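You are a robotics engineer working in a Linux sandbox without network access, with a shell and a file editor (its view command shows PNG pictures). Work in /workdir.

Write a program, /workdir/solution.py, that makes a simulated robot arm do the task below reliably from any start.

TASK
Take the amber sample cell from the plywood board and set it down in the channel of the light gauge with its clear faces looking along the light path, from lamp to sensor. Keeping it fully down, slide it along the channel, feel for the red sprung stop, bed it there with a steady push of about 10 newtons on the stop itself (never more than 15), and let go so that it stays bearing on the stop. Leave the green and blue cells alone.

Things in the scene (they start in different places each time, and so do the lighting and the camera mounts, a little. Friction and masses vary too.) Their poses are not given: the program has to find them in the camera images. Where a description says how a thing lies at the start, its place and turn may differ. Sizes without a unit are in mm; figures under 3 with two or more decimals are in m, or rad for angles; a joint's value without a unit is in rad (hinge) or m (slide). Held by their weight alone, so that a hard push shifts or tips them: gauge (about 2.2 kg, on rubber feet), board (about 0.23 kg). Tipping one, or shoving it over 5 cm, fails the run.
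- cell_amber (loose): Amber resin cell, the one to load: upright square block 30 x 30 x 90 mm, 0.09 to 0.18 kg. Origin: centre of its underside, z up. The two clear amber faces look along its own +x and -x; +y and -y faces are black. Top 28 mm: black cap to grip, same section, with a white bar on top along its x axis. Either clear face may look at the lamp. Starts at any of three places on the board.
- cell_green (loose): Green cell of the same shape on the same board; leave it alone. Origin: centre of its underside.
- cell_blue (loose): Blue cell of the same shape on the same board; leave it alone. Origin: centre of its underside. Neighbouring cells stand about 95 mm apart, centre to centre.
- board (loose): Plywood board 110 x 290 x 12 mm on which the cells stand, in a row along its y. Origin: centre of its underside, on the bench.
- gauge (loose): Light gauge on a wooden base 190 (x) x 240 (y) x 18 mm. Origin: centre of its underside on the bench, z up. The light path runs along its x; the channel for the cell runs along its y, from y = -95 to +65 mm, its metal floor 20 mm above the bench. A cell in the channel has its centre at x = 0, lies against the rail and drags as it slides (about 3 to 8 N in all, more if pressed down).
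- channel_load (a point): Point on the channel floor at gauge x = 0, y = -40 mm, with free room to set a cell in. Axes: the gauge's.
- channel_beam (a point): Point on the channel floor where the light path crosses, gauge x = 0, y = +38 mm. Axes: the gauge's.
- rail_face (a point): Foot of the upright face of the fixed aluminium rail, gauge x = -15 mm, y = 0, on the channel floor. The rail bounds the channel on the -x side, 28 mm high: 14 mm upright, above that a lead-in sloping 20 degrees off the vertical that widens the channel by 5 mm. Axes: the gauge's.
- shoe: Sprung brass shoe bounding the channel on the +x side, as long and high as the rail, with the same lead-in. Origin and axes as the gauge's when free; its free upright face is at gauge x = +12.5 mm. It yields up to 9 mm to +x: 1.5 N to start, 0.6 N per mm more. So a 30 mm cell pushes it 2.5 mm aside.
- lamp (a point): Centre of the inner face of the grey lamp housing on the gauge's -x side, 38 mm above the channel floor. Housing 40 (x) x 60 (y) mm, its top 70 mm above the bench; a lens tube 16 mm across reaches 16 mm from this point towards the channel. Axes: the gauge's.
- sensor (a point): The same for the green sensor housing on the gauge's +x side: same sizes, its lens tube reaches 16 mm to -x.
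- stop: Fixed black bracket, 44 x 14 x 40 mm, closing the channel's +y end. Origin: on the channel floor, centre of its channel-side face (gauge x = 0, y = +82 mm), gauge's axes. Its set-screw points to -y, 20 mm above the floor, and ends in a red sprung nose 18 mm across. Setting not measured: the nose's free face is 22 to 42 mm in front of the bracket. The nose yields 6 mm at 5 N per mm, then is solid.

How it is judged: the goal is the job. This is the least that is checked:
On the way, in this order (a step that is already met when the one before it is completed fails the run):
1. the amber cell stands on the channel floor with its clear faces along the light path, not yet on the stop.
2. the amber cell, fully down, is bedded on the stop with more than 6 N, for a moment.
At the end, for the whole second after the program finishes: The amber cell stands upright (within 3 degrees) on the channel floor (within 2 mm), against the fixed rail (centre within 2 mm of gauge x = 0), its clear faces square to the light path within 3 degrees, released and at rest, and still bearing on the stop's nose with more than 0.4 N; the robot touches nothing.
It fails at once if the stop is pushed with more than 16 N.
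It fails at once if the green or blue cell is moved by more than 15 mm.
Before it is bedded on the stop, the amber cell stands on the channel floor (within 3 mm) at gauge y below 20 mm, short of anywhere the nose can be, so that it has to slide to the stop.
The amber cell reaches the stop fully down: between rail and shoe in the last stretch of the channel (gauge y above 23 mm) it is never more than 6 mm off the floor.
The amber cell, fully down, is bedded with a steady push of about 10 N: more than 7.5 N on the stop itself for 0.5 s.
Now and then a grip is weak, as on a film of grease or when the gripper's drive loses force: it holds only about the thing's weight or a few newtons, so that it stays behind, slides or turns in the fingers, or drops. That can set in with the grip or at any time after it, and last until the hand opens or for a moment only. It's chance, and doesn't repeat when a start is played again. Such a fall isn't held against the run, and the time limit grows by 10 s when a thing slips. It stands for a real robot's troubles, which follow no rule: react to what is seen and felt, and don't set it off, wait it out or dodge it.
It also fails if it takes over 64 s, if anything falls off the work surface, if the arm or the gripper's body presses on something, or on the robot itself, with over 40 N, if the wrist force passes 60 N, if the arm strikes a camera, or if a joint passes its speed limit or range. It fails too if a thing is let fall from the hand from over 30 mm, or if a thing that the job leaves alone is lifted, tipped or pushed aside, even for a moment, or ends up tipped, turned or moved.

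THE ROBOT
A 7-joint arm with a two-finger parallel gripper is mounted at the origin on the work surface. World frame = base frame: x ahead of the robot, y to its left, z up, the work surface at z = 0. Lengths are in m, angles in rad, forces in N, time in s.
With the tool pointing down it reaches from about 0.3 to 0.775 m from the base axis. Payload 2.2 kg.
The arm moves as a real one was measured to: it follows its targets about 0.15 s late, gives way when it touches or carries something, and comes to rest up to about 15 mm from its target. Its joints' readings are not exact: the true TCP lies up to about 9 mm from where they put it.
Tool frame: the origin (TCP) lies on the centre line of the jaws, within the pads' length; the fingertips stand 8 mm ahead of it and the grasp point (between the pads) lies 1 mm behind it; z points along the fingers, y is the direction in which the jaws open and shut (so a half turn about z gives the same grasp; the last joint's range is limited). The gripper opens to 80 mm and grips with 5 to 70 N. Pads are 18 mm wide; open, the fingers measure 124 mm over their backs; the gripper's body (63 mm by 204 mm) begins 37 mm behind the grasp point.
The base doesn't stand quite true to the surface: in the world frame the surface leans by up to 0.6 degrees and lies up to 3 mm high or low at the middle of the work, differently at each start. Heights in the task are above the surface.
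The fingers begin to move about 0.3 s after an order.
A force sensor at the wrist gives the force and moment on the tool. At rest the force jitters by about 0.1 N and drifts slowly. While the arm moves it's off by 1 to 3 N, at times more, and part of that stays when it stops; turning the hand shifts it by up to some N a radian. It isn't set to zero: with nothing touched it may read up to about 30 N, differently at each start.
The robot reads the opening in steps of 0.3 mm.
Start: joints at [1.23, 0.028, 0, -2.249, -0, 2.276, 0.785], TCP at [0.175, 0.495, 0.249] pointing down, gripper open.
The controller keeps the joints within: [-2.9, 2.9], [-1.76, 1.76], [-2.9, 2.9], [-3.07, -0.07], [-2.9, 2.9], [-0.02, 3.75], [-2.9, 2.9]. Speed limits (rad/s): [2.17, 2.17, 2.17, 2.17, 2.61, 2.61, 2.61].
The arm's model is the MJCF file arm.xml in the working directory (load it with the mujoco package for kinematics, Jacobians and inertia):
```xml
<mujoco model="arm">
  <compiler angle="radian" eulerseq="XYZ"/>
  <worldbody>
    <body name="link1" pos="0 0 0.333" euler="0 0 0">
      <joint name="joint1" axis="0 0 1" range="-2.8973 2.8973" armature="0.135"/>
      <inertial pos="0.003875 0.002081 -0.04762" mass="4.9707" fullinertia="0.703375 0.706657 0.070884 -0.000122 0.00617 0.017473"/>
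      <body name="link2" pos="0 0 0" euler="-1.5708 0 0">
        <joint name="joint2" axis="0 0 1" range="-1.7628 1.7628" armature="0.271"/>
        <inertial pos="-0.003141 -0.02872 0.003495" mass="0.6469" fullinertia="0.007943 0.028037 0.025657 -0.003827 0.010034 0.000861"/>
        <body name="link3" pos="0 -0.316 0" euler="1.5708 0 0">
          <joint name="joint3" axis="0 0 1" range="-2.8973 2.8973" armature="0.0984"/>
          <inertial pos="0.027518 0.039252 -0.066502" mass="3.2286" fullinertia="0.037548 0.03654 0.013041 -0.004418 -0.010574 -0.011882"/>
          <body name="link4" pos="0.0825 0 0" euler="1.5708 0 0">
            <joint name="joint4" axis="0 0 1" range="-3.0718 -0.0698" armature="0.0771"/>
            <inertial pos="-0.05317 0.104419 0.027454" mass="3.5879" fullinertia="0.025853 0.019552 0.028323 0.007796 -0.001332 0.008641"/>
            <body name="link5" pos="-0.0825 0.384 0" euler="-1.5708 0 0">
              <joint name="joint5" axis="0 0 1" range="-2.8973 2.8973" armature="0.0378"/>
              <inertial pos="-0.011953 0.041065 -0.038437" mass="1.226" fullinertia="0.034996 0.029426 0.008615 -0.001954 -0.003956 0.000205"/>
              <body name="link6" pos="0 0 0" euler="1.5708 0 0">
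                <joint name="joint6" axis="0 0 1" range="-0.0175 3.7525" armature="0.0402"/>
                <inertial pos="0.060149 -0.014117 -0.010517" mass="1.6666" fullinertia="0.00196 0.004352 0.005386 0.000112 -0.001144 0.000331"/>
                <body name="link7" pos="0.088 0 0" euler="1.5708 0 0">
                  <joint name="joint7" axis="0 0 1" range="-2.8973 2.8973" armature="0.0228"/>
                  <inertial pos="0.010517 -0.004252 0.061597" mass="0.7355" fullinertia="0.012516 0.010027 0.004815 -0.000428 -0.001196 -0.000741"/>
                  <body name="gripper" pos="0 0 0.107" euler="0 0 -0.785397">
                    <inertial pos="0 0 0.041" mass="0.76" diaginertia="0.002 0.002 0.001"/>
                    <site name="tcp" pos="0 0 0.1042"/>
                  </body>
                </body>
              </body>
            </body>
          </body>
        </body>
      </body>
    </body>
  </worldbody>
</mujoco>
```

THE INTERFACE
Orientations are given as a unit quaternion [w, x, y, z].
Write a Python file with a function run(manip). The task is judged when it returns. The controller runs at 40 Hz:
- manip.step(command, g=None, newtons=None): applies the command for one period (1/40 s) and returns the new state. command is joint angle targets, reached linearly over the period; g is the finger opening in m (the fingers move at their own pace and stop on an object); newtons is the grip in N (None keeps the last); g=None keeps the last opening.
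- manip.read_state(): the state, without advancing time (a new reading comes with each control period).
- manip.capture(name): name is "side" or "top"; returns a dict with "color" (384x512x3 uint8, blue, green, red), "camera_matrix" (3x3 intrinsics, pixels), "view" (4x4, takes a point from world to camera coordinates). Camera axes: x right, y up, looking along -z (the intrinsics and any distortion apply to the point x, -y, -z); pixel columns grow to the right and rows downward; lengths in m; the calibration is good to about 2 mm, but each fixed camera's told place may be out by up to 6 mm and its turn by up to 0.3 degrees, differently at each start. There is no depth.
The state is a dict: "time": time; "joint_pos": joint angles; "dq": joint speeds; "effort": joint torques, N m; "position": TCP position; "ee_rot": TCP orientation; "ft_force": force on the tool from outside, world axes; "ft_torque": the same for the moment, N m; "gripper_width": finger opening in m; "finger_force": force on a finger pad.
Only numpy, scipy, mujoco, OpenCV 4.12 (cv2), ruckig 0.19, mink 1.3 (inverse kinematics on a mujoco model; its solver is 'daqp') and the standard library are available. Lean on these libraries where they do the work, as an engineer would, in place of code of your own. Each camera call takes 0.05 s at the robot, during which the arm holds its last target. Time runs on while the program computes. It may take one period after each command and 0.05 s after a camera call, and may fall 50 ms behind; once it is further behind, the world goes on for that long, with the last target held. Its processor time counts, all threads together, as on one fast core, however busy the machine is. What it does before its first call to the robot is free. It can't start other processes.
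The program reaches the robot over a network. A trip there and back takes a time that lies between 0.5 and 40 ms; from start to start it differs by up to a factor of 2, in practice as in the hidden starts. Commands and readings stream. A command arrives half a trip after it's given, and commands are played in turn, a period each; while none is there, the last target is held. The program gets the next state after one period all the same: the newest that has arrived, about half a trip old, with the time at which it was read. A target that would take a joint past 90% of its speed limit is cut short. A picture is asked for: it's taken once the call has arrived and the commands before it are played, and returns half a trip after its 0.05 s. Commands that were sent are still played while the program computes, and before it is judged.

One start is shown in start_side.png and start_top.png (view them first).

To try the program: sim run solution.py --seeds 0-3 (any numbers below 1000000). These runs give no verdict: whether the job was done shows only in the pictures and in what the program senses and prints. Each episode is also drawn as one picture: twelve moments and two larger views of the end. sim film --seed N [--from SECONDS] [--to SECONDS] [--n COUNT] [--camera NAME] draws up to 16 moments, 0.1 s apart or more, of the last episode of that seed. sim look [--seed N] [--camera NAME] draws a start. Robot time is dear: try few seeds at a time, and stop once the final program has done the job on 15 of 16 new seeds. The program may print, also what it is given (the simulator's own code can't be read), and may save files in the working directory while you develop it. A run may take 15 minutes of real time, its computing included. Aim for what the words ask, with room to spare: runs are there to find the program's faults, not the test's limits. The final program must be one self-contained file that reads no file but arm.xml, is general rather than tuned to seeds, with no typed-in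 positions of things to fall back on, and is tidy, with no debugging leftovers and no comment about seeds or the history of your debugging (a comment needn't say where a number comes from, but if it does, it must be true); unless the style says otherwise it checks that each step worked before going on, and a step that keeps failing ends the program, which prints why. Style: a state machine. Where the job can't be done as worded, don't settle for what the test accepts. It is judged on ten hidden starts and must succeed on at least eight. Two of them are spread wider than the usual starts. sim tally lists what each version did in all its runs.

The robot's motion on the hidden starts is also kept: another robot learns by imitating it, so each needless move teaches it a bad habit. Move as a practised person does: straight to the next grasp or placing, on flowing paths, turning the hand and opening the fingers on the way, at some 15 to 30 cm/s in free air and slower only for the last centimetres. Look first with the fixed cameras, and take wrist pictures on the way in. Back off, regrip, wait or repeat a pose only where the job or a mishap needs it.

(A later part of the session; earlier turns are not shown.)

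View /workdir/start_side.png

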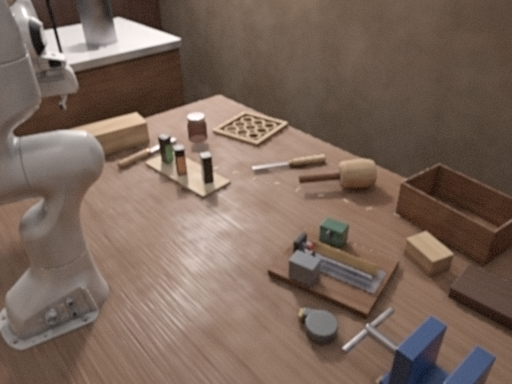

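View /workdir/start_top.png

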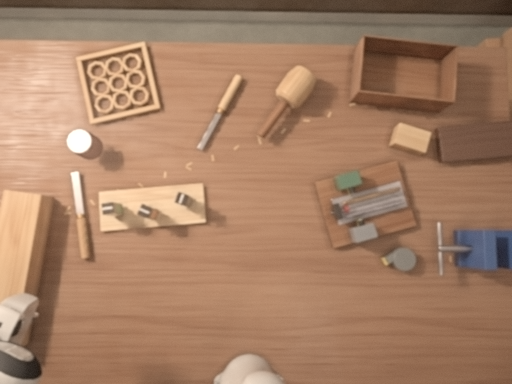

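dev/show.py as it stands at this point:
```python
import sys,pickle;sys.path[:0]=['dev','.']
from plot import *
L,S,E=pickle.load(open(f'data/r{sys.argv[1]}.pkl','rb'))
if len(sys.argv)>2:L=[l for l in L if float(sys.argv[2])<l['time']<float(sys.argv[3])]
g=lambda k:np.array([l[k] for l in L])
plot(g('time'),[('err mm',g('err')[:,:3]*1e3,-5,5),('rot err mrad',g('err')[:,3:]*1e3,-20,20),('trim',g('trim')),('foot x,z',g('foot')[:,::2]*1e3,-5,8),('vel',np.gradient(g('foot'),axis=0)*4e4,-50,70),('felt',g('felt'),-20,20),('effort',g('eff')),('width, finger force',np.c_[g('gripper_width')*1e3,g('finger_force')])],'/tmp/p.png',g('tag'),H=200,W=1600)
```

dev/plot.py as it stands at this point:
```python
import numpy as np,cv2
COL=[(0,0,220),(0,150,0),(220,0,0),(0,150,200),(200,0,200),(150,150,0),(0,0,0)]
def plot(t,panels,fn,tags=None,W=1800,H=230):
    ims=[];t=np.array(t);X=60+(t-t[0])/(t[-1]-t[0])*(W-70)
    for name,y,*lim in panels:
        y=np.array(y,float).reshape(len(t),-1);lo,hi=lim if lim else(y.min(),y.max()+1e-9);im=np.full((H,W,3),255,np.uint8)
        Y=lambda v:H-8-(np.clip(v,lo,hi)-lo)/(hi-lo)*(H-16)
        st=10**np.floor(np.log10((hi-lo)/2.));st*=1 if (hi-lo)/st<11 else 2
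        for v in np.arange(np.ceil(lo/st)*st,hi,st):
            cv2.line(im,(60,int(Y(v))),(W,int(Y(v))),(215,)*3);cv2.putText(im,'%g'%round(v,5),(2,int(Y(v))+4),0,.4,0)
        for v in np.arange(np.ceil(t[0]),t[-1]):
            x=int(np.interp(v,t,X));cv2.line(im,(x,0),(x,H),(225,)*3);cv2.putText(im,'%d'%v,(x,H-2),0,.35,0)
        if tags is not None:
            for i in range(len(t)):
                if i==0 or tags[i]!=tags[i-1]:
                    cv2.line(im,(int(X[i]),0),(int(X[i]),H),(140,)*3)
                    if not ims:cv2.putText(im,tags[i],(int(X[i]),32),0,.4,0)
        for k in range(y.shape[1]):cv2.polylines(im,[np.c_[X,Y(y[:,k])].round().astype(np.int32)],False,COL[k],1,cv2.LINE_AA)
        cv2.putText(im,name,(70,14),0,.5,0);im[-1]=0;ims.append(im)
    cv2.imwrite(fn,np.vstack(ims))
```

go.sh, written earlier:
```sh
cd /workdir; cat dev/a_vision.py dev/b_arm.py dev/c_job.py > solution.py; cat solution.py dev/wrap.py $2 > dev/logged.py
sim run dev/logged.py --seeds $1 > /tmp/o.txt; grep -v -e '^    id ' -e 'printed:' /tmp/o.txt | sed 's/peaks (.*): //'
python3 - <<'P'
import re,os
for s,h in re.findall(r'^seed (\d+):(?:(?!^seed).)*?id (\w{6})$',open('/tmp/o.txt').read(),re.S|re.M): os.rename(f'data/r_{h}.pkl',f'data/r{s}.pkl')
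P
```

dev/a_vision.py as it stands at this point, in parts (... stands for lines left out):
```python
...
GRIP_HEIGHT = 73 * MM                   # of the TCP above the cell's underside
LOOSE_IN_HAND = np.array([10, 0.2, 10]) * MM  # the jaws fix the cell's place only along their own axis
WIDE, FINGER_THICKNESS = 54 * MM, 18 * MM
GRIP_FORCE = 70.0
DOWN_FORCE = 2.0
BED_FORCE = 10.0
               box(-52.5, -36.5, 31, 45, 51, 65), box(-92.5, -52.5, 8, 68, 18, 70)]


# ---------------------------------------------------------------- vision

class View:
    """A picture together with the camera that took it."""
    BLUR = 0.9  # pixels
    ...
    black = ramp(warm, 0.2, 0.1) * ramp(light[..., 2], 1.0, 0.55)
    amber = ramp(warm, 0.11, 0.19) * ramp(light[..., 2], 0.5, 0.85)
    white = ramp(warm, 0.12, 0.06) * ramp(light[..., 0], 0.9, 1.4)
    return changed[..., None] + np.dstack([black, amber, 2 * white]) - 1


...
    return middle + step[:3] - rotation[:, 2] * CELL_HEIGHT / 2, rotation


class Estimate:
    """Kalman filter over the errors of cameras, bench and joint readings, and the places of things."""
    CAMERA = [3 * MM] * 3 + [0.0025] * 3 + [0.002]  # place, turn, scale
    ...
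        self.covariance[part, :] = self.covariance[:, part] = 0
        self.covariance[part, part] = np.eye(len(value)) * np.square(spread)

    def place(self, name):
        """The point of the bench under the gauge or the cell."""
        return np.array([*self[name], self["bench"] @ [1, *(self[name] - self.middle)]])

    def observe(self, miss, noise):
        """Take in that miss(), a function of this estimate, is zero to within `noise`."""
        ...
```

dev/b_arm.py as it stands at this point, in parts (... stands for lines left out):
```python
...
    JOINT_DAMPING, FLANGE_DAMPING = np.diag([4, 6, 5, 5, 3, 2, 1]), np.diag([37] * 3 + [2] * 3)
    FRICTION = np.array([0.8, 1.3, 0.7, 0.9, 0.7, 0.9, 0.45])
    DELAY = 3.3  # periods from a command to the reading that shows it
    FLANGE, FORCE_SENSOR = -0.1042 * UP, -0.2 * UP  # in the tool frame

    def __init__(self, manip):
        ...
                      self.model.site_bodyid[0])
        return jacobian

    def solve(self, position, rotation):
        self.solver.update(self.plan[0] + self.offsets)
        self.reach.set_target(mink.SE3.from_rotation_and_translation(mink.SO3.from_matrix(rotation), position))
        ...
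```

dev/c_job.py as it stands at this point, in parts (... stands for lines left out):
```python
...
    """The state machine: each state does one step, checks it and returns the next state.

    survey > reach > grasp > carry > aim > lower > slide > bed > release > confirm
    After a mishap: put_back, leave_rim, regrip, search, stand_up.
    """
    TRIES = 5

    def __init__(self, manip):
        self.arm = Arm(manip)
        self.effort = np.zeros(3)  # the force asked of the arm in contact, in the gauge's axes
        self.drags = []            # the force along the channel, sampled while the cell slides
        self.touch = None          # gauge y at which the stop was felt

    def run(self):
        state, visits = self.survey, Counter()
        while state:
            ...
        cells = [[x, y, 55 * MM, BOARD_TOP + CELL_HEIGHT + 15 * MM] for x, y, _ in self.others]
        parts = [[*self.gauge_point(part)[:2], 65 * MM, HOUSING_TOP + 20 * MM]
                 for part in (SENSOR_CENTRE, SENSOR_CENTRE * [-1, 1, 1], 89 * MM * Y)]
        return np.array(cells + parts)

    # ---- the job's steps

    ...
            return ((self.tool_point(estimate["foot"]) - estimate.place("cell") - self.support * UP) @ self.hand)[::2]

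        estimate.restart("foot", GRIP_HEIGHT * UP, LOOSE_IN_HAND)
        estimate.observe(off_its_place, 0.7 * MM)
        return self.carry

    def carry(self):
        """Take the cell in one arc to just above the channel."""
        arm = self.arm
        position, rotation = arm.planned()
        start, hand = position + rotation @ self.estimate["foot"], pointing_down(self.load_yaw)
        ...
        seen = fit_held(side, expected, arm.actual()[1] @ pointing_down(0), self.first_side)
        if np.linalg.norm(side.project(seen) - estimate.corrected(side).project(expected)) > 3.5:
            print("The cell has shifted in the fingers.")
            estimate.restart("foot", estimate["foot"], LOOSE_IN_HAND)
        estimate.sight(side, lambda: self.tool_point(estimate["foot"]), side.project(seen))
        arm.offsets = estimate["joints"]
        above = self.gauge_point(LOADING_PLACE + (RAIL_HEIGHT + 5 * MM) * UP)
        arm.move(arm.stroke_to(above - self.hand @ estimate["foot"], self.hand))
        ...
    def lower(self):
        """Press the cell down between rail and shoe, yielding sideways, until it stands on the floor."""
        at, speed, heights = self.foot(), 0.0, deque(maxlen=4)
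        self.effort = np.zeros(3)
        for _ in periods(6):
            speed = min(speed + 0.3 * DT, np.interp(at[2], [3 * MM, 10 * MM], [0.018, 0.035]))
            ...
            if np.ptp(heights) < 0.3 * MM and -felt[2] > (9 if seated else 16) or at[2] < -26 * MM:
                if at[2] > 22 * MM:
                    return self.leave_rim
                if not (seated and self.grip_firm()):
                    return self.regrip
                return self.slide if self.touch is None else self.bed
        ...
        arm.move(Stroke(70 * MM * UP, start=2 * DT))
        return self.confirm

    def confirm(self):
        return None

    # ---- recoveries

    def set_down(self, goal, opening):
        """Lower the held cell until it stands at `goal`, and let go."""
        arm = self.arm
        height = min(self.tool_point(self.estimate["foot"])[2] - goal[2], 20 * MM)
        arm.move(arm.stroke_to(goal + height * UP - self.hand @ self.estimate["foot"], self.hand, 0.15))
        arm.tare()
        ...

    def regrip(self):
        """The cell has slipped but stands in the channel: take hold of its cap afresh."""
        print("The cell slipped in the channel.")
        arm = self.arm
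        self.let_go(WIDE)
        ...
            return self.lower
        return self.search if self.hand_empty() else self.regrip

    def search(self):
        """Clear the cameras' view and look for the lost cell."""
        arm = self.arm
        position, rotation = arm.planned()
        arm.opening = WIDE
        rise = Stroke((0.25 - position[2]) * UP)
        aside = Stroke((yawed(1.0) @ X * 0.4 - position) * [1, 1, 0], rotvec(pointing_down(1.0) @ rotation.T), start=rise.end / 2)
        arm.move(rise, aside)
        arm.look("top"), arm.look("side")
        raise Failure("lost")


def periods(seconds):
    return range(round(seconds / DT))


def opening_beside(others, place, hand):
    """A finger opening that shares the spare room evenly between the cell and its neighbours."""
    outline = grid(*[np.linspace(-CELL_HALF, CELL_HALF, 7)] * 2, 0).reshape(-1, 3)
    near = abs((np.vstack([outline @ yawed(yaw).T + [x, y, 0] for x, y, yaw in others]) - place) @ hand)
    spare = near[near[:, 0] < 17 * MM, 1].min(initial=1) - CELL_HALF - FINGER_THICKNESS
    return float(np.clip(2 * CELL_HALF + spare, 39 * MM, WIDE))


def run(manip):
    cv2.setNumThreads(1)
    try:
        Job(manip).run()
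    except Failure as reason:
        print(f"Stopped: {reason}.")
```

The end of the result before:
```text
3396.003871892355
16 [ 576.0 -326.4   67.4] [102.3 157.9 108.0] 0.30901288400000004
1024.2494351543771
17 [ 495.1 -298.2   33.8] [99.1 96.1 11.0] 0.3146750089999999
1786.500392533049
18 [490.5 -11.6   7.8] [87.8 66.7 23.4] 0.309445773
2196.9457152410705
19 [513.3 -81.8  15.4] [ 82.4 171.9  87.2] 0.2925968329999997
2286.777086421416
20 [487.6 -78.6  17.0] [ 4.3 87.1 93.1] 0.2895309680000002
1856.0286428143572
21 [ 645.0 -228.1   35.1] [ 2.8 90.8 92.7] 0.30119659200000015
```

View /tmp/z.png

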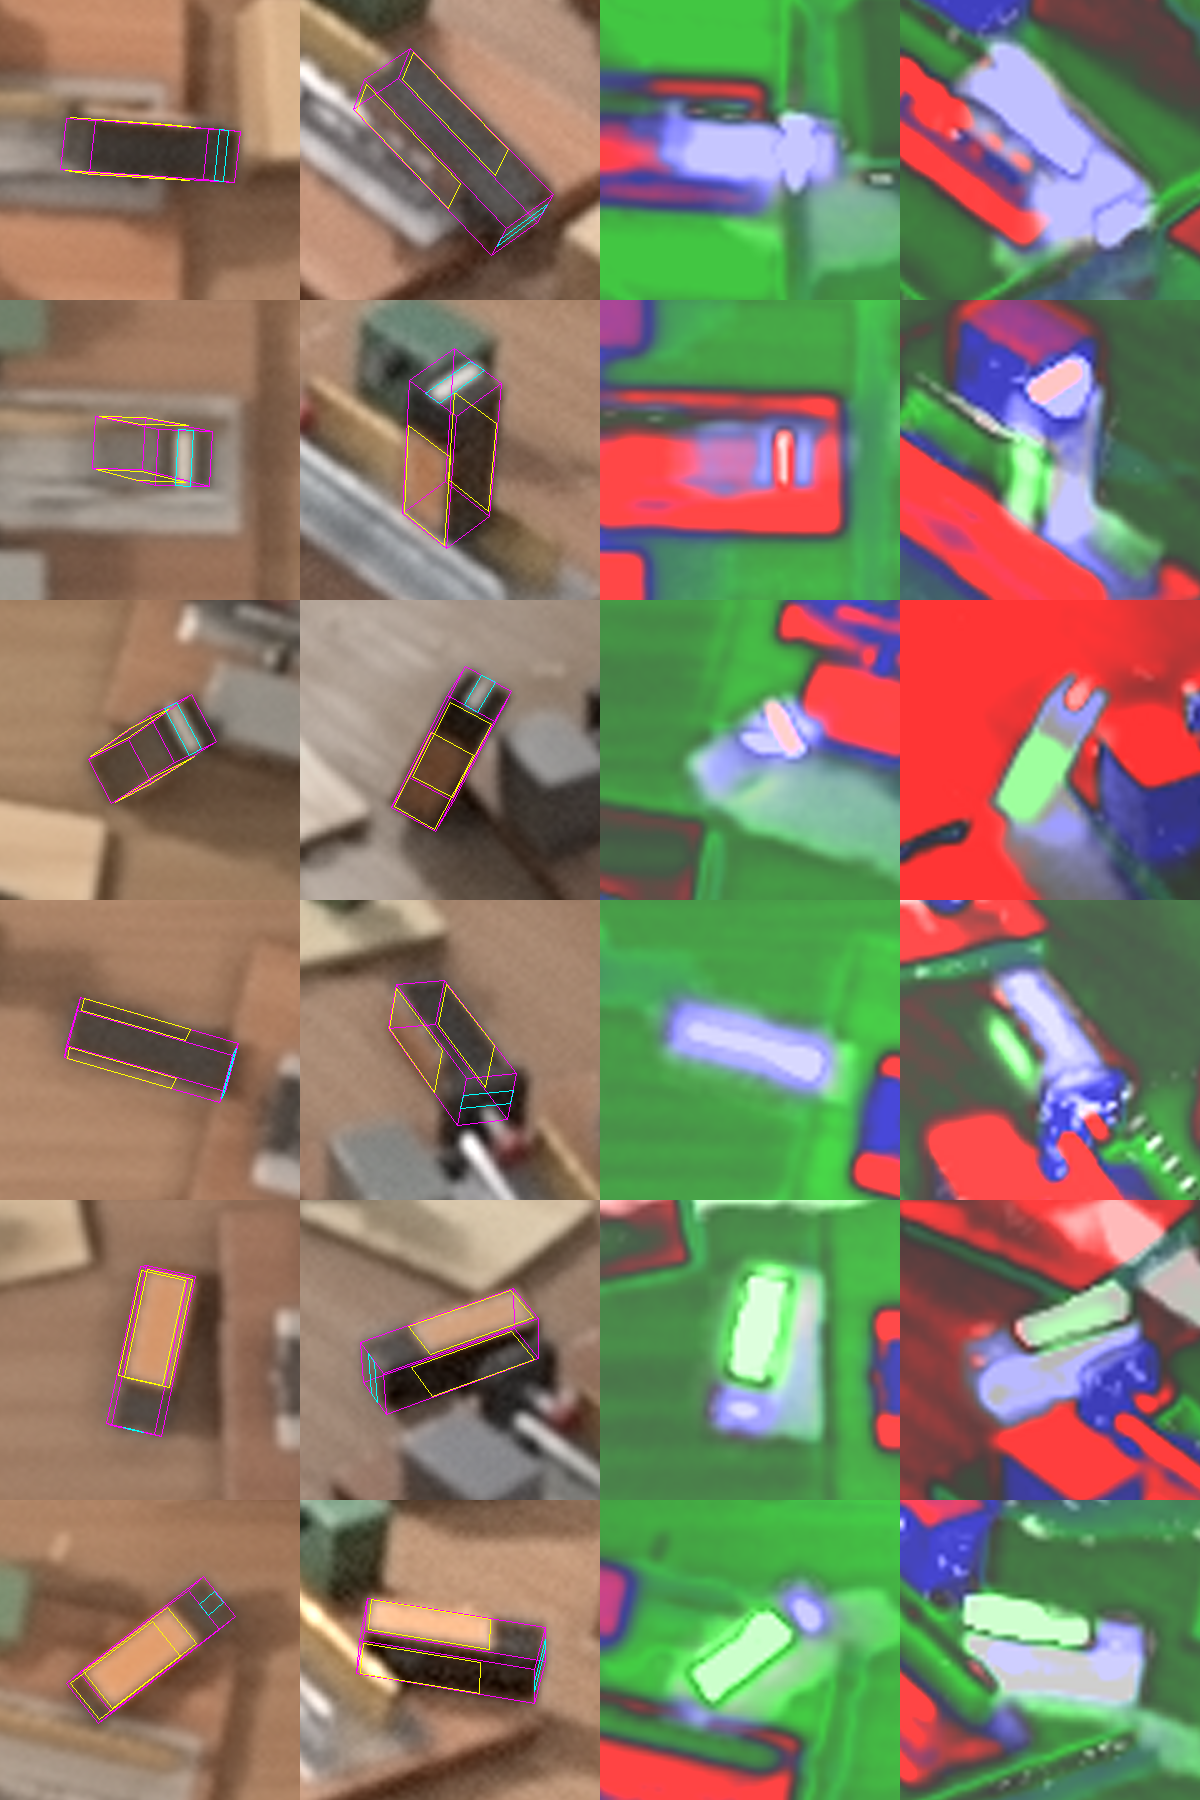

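```bash
cd /workdir; python3 - <<'E'
s=open('dev/a_vision.py').read()
s=s.replace("np.dstack([black, amber, 2 * white])","np.dstack([black, amber, 3 * white - 1])")
s=s.replace('''class Estimate:''','''def cell_shows(view, bare, foot, rotation):
    """Whether the upper half of the cell is seen at this pose."""
    points, areas, materials = cell_skin()
    shown = (areas @ rotation.T @ (view.centre - foot) > 0) & (points[:, 2] > 0)
    found = view.sample(cell_evidence(view, bare), foot + (points[None, shown] + CELL_HEIGHT / 2 * UP) @ rotation.T)
    return found[0, range(shown.sum()), materials[shown]].mean() > 0.15


def bare_spots(top):
    """Places in easy reach where the picture shows nothing but bench."""
    edges = cv2.morphologyEx(np.log(cv2.blur(top.image, (3, 3)) + 8), cv2.MORPH_GRADIENT, np.ones((3, 3))).max(2)
    patch = grid(*[np.arange(-50, 51, 4) * MM] * 2, 0)
    spots = [radius * yawed(bearing)[:, 0] for radius in (0.36, 0.41, 0.46, 0.51) for bearing in np.arange(-0.7, 0.45, 0.1)]
    return [spot for spot in spots if spot[0] > 0.33 and top.sample(edges, spot + patch).max() < 0.15]


class Estimate:''')
open('dev/a_vision.py','w').write(s)

s=open('dev/b_arm.py').read()
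a=s.index("    def solve(");b=s.index("    def lag(")
s=s[:a]+'''    def solve_from(self, joints, position, rotation):
        self.solver.update(joints + self.offsets)
        self.reach.set_target(mink.SE3.from_rotation_and_translation(mink.SO3.from_matrix(rotation), position))
        for _ in range(2):
            velocity = mink.solve_ik(self.solver, [self.reach, self.elbow], DT, "daqp", 1e-6, limits=self.limits)
            self.solver.integrate_inplace(velocity, DT)
        return self.solver.q - self.offsets

    def solve(self, position, rotation):
        stride = self.solve_from(self.plan[0], position, rotation) - self.plan[0]
        return self.plan[0] + stride / max(1, abs(stride).max() / (self.TOP_SPEED * DT))

    def rehearse(self, joints, poses):
        """The joints after passing through the poses, or None if the arm can't do so with ease."""
        for position, rotation in poses:
            start, turned = self.pose(joints + self.offsets)
            turn = rotvec(rotation @ turned.T)
            for share in np.linspace(0.1, 1, 10):
                joints = self.solve_from(joints, start + share * (position - start), rot(share * turn) @ turned)
                self.pose(joints)
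                low, high = self.EASY_RANGE
                if (joints < low).any() or (joints > high).any() or self.data.body("link6").xpos[2] < 0.1:
                    return None
        return joints

'''+s[b:]
s=s.replace('''    FLANGE, FORCE''','''    TOP_SPEED = 1.8
    EASY_RANGE = np.array([[-2.7, -1.5, -2.7, -2.9, -2.7, 0.8, -2.75], [2.7, 1.5, 2.7, -0.5, 2.7, 3.6, 2.75]])
    FLANGE, FORCE''')
open('dev/b_arm.py','w').write(s)

s=open('dev/c_job.py').read()
s=s.replace("search, stand_up.","search, pick_up, stand_up.")
s=s.replace('''the stop was felt
''','''the stop was felt
        self.askew = False         # the cell may sit crooked in the fingers
''')
s=s.replace('''        return np.array(cells + parts)
''','''        return np.array(cells + parts + [[*self.estimate["gauge"], 0.17, FLOOR + RAIL_HEIGHT + 8 * MM]])

    def hand_clear(self, position, rotation):
        """Whether the open hand at this pose keeps off the bench, the gauge and the other cells."""
        points = position + HAND @ rotation.T
        local = (points - self.estimate.place("gauge")) @ self.axes
        hits = [((local > solid.min((0, 1)) - 2 * MM) & (local < solid.max((0, 1)) + 2 * MM)).all(1)
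                for solid in GAUGE_BASE + GAUGE_PARTS]
        hits += [(np.linalg.norm(points[:, :2] - cell[:2], axis=1) < 30 * MM) & (local[:, 2] < 112 * MM)
                 for cell in self.others]
        return not np.any(hits) and local[:, 2].min() > 0
''')
s=s.replace('''        estimate.observe(off_its_place, 0.7 * MM)
''','''        estimate.observe(off_its_place, 0.7 * MM)
        self.askew = False
        if (abs(self.foot()) < np.array([8, 80, 8]) * MM).all():  # it was dropped into the channel
            self.hand = self.axes @ pointing_down(0 if self.hand[:, 0] @ self.axes[:, 0] > 0 else np.pi)
            return self.lower
''')
s=s.replace('''            estimate.restart("foot", estimate["foot"], LOOSE_IN_HAND)
''','''            estimate.restart("foot", estimate["foot"], LOOSE_IN_HAND)
            self.askew = True
''')
s=s.replace("if not (seated and self.grip_firm()):","if self.askew or not (seated and self.grip_firm()):")
s=s.replace('''        self.effort = np.zeros(3)
        if self.close(lambda''','''        self.effort, self.askew = np.zeros(3), False
        if self.close(lambda''')
s=s.replace('print("The cell slipped in the channel.")','print("Taking a fresh grip in the channel.")')
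s=s.replace("- goal[2], 20 * MM)","- goal[2], 26 * MM)")
s=s.replace('''    def confirm(self):
        return None
''','''    def confirm(self):
        """See that the cell has stayed where it was let go."""
        side = self.estimate.corrected(self.arm.look("side"))
        if not cell_shows(side, self.first_side, self.gauge_point(self.rest + FLOOR * UP), self.axes):
            raise Failure("the cell isn't seen standing at the stop")
        print("Done: the cell stands at the stop.")
''')
a=s.index("    def search(");b=s.index("def periods")
s=s[:a]+'''    def search(self):
        """Swing the arm out of the cameras' way and look for the cell."""
        arm, estimate = self.arm, self.estimate
        position, rotation = arm.planned()
        arm.opening = WIDE
        rise = Stroke((ASIDE[2] - position[2]) * UP)
        turn = rotvec(pointing_down(np.arctan2(ASIDE[1], ASIDE[0]) - arm.plan[0, 6] + np.pi / 4) @ rotation.T)
        arm.move(rise, Stroke((ASIDE - position) * [1, 1, 0], turn, start=0.6 * rise.end))
        views = [estimate.corrected(arm.look(camera)) for camera in ("top", "side")]
        bares = [painted_out(estimate.corrected(view), self.first_cell) for view in (self.first_top, self.first_side)]
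        foot, rotation = self.fallen = find_lost_cell(views, bares)
        if rotation[2, 2] < np.cos(0.15):
            print("The cell has tipped.")
            return self.pick_up
        cap = foot + GRIP_HEIGHT * rotation[:, 2]
        self.support = cap[2] - GRIP_HEIGHT - estimate.on_bench(cap)[2]
        *place, self.cell_yaw = fit_standing(views[0], [*cap[:2], np.arctan2(*rotation[1::-1, 0])], cap[2] - GRIP_HEIGHT)
        estimate.restart("cell", place)
        for view in (self.first_top, self.first_side):
            pixel = estimate.corrected(view).project(np.r_[place, cap[2]])
            estimate.sight(view, lambda: estimate.place("cell") + (self.support + GRIP_HEIGHT) * UP, pixel)
        return self.reach

    def holds(self):
        """Ways to take the tipped cell, easiest first: TCP, hand rotation and whether it is the usual hold."""
        foot, rotation = self.fallen
        options = []
        for quarter, lean, height in itertools.product(range(4), np.radians([0, 25, -25, 45, -45, 65, -65]),
                                                       (GRIP_HEIGHT, 60 * MM)):
            hand = rotation @ yawed(quarter * np.pi / 2) @ rot(lean * Y) @ pointing_down(0)
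            position, slant = foot + height * rotation[:, 2], np.arccos(-hand[2, 2])
            position[2] = max(position[2], self.estimate.on_bench(position)[2] + 19 * MM)
            usual = lean == 0 and quarter % 2 == 0 and height == GRIP_HEIGHT
            for lift in (0, 6 * MM):
                if slant < 1.0 and all(self.hand_clear(position + lift * UP - back * hand[:, 2], hand)
                                       for back in (0, 30 * MM, 60 * MM)):
                    cost = slant ** 2 + lean ** 2 - usual + 20 * (GRIP_HEIGHT - height + lift)
                    options.append((cost, position + lift * UP, hand, usual))
        return [option[1:] for option in sorted(options, key=lambda option: option[0])]

    def way_to_stand(self, joints, position, hand):
        """A bare spot and a hand rotation that stand the cell up from this hold, or None."""
        foot, rotation = self.fallen
        in_hand, options = (foot - position) @ hand, []
        spots = bare_spots(self.estimate.corrected(self.first_top))
        for spot in sorted(spots, key=lambda spot: np.linalg.norm(spot - foot) - 2 * np.linalg.norm(spot))[:2]:
            spot = self.estimate.on_bench(spot)
            for yaw in np.arange(8) * np.pi / 4:
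                upright = yawed(yaw) @ rotation.T @ hand
                end = spot - upright @ in_hand
                if self.hand_clear(end, upright) and self.hand_clear(end - 60 * MM * upright[:, 2], upright):
                    last = self.arm.rehearse(joints, [(overhead(end), upright), (end, upright)])
                    if last is not None:
                        options.append((np.linalg.norm(last - joints), spot, upright))
        return min(options, key=lambda option: option[0])[1:] if options else None

    def pick_up(self):
        """Take the tipped cell near its cap, with a hold from which it can be set upright."""
        arm = self.arm
        for position, self.hand, usual in self.holds()[:16]:
            near = position - 60 * MM * self.hand[:, 2]
            path = [(point, self.hand) for point in (overhead(near), near, position, overhead(position))]
            joints = arm.rehearse(arm.plan[0], path)
            if joints is None:
                continue
            if usual:
                self.load_yaw = self.gauge_yaw
                load = overhead(self.gauge_point(LOADING_PLACE)), pointing_down(self.load_yaw)
                if arm.rehearse(joints, [load]) is not None:
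                    break
            elif stand := self.way_to_stand(joints, position, self.hand):
                self.stand = stand
                break
        else:
            raise Failure("the cell lies where the hand can't take it and set it upright")
        over = arm.stroke_to(overhead(near), self.hand)
        down = Stroke(near - overhead(near), start=over.end - 0.3)
        arm.move(over, down)
        arm.tare()
        for _ in arm.follow(arm.stroke_to(position, self.hand, 0.06)):
            if np.linalg.norm(arm.force()) > 8:
                arm.move(Stroke(-8 * MM * self.hand[:, 2]))
                break
        if not self.close(arm.hold):
            print("The grip didn't take.")
            self.let_go(WIDE)
            return self.search
        position, rotation = arm.actual()
        self.estimate.restart("foot", (self.fallen[0] - position) @ rotation * [1, 0, 1], LOOSE_IN_HAND)
        self.askew = True
        return self.carry if usual else self.stand_up

    def stand_up(self):
        """Turn the cell upright and stand it on the bench, to be taken from above."""
        arm = self.arm
        position, rotation = arm.planned()
        spot, self.hand = self.stand
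        rise = Stroke(overhead(position) - position)
        across = Stroke(overhead(spot - self.hand @ self.estimate["foot"]) - overhead(position),
                        rotvec(self.hand @ rotation.T), 0.25, rise.end - 0.3)
        for _ in arm.follow(rise, across):
            if self.hand_empty():
                print("The grip gave way.")
                arm.brake()
                return self.search
        self.set_down(spot, WIDE)
        arm.move(Stroke(-60 * MM * self.hand[:, 2]))
        return self.search


def overhead(point):
    """The place above a point where the hand and a cell in it pass over everything."""
    return np.array([*point[:2], 0.21])


'''+s[b:]
open('dev/c_job.py','w').write(s)
s=open('dev/a_vision.py').read()
s=s.replace('''    def place(self, name):
        """The point of the bench under the gauge or the cell."""
        return np.array([*self[name], self["bench"] @ [1, *(self[name] - self.middle)]])
''','''    def on_bench(self, point):
        return np.array([*point[:2], self["bench"] @ [1, *(point[:2] - self.middle)]])

    def place(self, name):
        """The point of the bench under the gauge or the cell."""
        return self.on_bench(self[name])
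''')
s=s.replace('''

# ---------------------------------------------------------------- vision''','''
# Points over the open fingers, the gripper's body and the wrist, in the tool frame.
HAND = MM * np.array([*itertools.product((-10, 0, 10), (-38, -27, 27, 38), (8, 0, -8)),
                      *itertools.product((-11, 0, 11), (-49, -38, -27, 27, 38, 49), (-18, -28)),
                      *itertools.product((-31, -15, 0, 15, 31), np.linspace(-102, 102, 18), (-38, -60, -85, -110)),
                      *itertools.product((-50, -25, 0, 25, 50), (-50, -25, 0, 25, 50), range(-280, -120, 30))])


# ---------------------------------------------------------------- vision''')
s=s.replace("GRIP_FORCE = 70.0","ASIDE = np.array([0.24, 0.3, 0.25])     # with the TCP here, the arm hides nothing from the cameras\nGRIP_FORCE = 70.0")
open('dev/a_vision.py','w').write(s)
E
bash dev/go.sh 16-21 dev/f_drop.py
```

```text
seed 16: stopped at 48.18 s: the arm or the gripper's body pressed on something with over 40 N (48.18 s, 1.18 s of it while the program computed)
  {'wrist_N': 23.37, 'joint_speed': 0.97}
    The grip gave way.
    The cell has tipped.
    The wrist isn't seen: going by the joint readings.
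    The grip didn't take.
    The wrist isn't seen: going by the joint readings.
    The grip didn't take.
    reach@2.8 grasp@4.0 carry@6.6 search@10.0 pick_up@16.2 stand_up@23.4 search@26.9 reach@30.1 grasp@35.6 search@39.5 reach@42.5 grasp@46.1 search@48.2
seed 17: ran (30.95 s, 0.65 s of it while the program computed)
  {'wrist_N': 16.14, 'joint_speed': 0.56}
    The grip gave way.
    The cell has tipped.
    The cell met the channel's rim.
    Taking a fresh grip in the channel.
    That was a tight spot, not the stop.
    Bedded with 10.1 N on top of 5.1 N of drag.
    Done: the cell stands at the stop.
    reach@2.7 grasp@3.9 carry@6.4 search@9.7 pick_up@15.1 carry@16.2 aim@16.8 lower@17.7[-0.1, -39.7, 24.4] leave_rim@18.1 lower@19.3[5.0, -39.8, 0.4] regrip@20.9 lower@21.4[0.2, -39.6, -2.2] slide@24.6[0.5, 35.6, -1.5] bed@25.9 slide@25.9[0.0, 43.7, -1.4] bed@27.4 release@29.5
seed 18: ran (37.58 s, 0.97 s of it while the program computed)
  {'wrist_N': 20.98, 'joint_speed': 0.46}
    The grip gave way.
    The cell has tipped.
    Bedded with 10.2 N on top of 4.0 N of drag.
    Done: the cell stands at the stop.
    reach@2.4 grasp@3.6 carry@5.3 search@7.9 pick_up@12.9 stand_up@18.9 search@22.1 reach@25.3 grasp@26.6 carry@28.3 aim@28.9 lower@30.1[0.7, -40.1, 3.1] slide@32.7[0.2, 26.7, 4.0] bed@34.2 release@36.1
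seed 19: ran (10.12 s, 0.56 s of it while the program computed)
  {'wrist_N': 3.04, 'joint_speed': 0.39}
    The grip gave way.
    The cell has tipped.
    Stopped: the cell lies where the hand can't take it and set it upright.
    reach@2.9 grasp@4.2 carry@5.8 search@8.4
seed 20: ran (10.2 s, 0.57 s of it while the program computed)
  {'wrist_N': 3.05, 'joint_speed': 0.4}
    The grip gave way.
    The cell has tipped.
    Stopped: the cell lies where the hand can't take it and set it upright.
    reach@3.1 grasp@4.4 carry@5.7 search@8.5
seed 21: ran (54.52 s, 1.3 s of it while the program computed)
  {'wrist_N': 55.8, 'joint_speed': 1.08}
    The grip gave way.
    The cell has tipped.
    The grip didn't take.
    The cell has tipped.
    Bedded with 10.1 N on top of 2.9 N of drag.
    Done: the cell stands at the stop.
    reach@2.5 grasp@3.8 carry@6.5 search@9.7 pick_up@18.1 search@21.7 pick_up@28.9 stand_up@35.5 search@38.7 reach@41.9 grasp@43.2 carry@44.6 aim@45.2 lower@46.6[1.9, -40.5, 2.6] slide@49.7[1.8, 33.1, 2.3] bed@51.1 release@53.0
seed 16 drawn, picture: /workdir/pics/film_83_16.png
seed 17 drawn, picture: /workdir/pics/film_83_17.png
seed 18 drawn, picture: /workdir/pics/film_83_18.png
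seed 19 drawn, picture: /workdir/pics/film_83_19.png
seed 20 drawn, picture: /workdir/pics/film_83_20.png
seed 21 drawn, picture: /workdir/pics/film_83_21.png
6 run
```

View /workdir/pics/film_83_16.png

View /workdir/pics/film_83_21.png

```bash
cd /workdir; python3 dev/show.py 17 19 30; python3 - <<'E'
import sys,pickle;sys.path[:0]=['dev','.']
from plot import *
T=[]
for sd in(16,21):
    L,S,E=pickle.load(open(f'data/r{sd}.pkl','rb'));g=lambda k:np.array([l[k] for l in L])
    plot(g('time'),[('q',g('joint_pos')),('felt',g('felt'))],'/tmp/z.png',g('tag'),H=260,W=1600);T.append(cv2.imread('/tmp/z.png'))
cv2.imwrite('/tmp/z.png',np.vstack(T))
E
```

View /tmp/z.png

View /tmp/p.png

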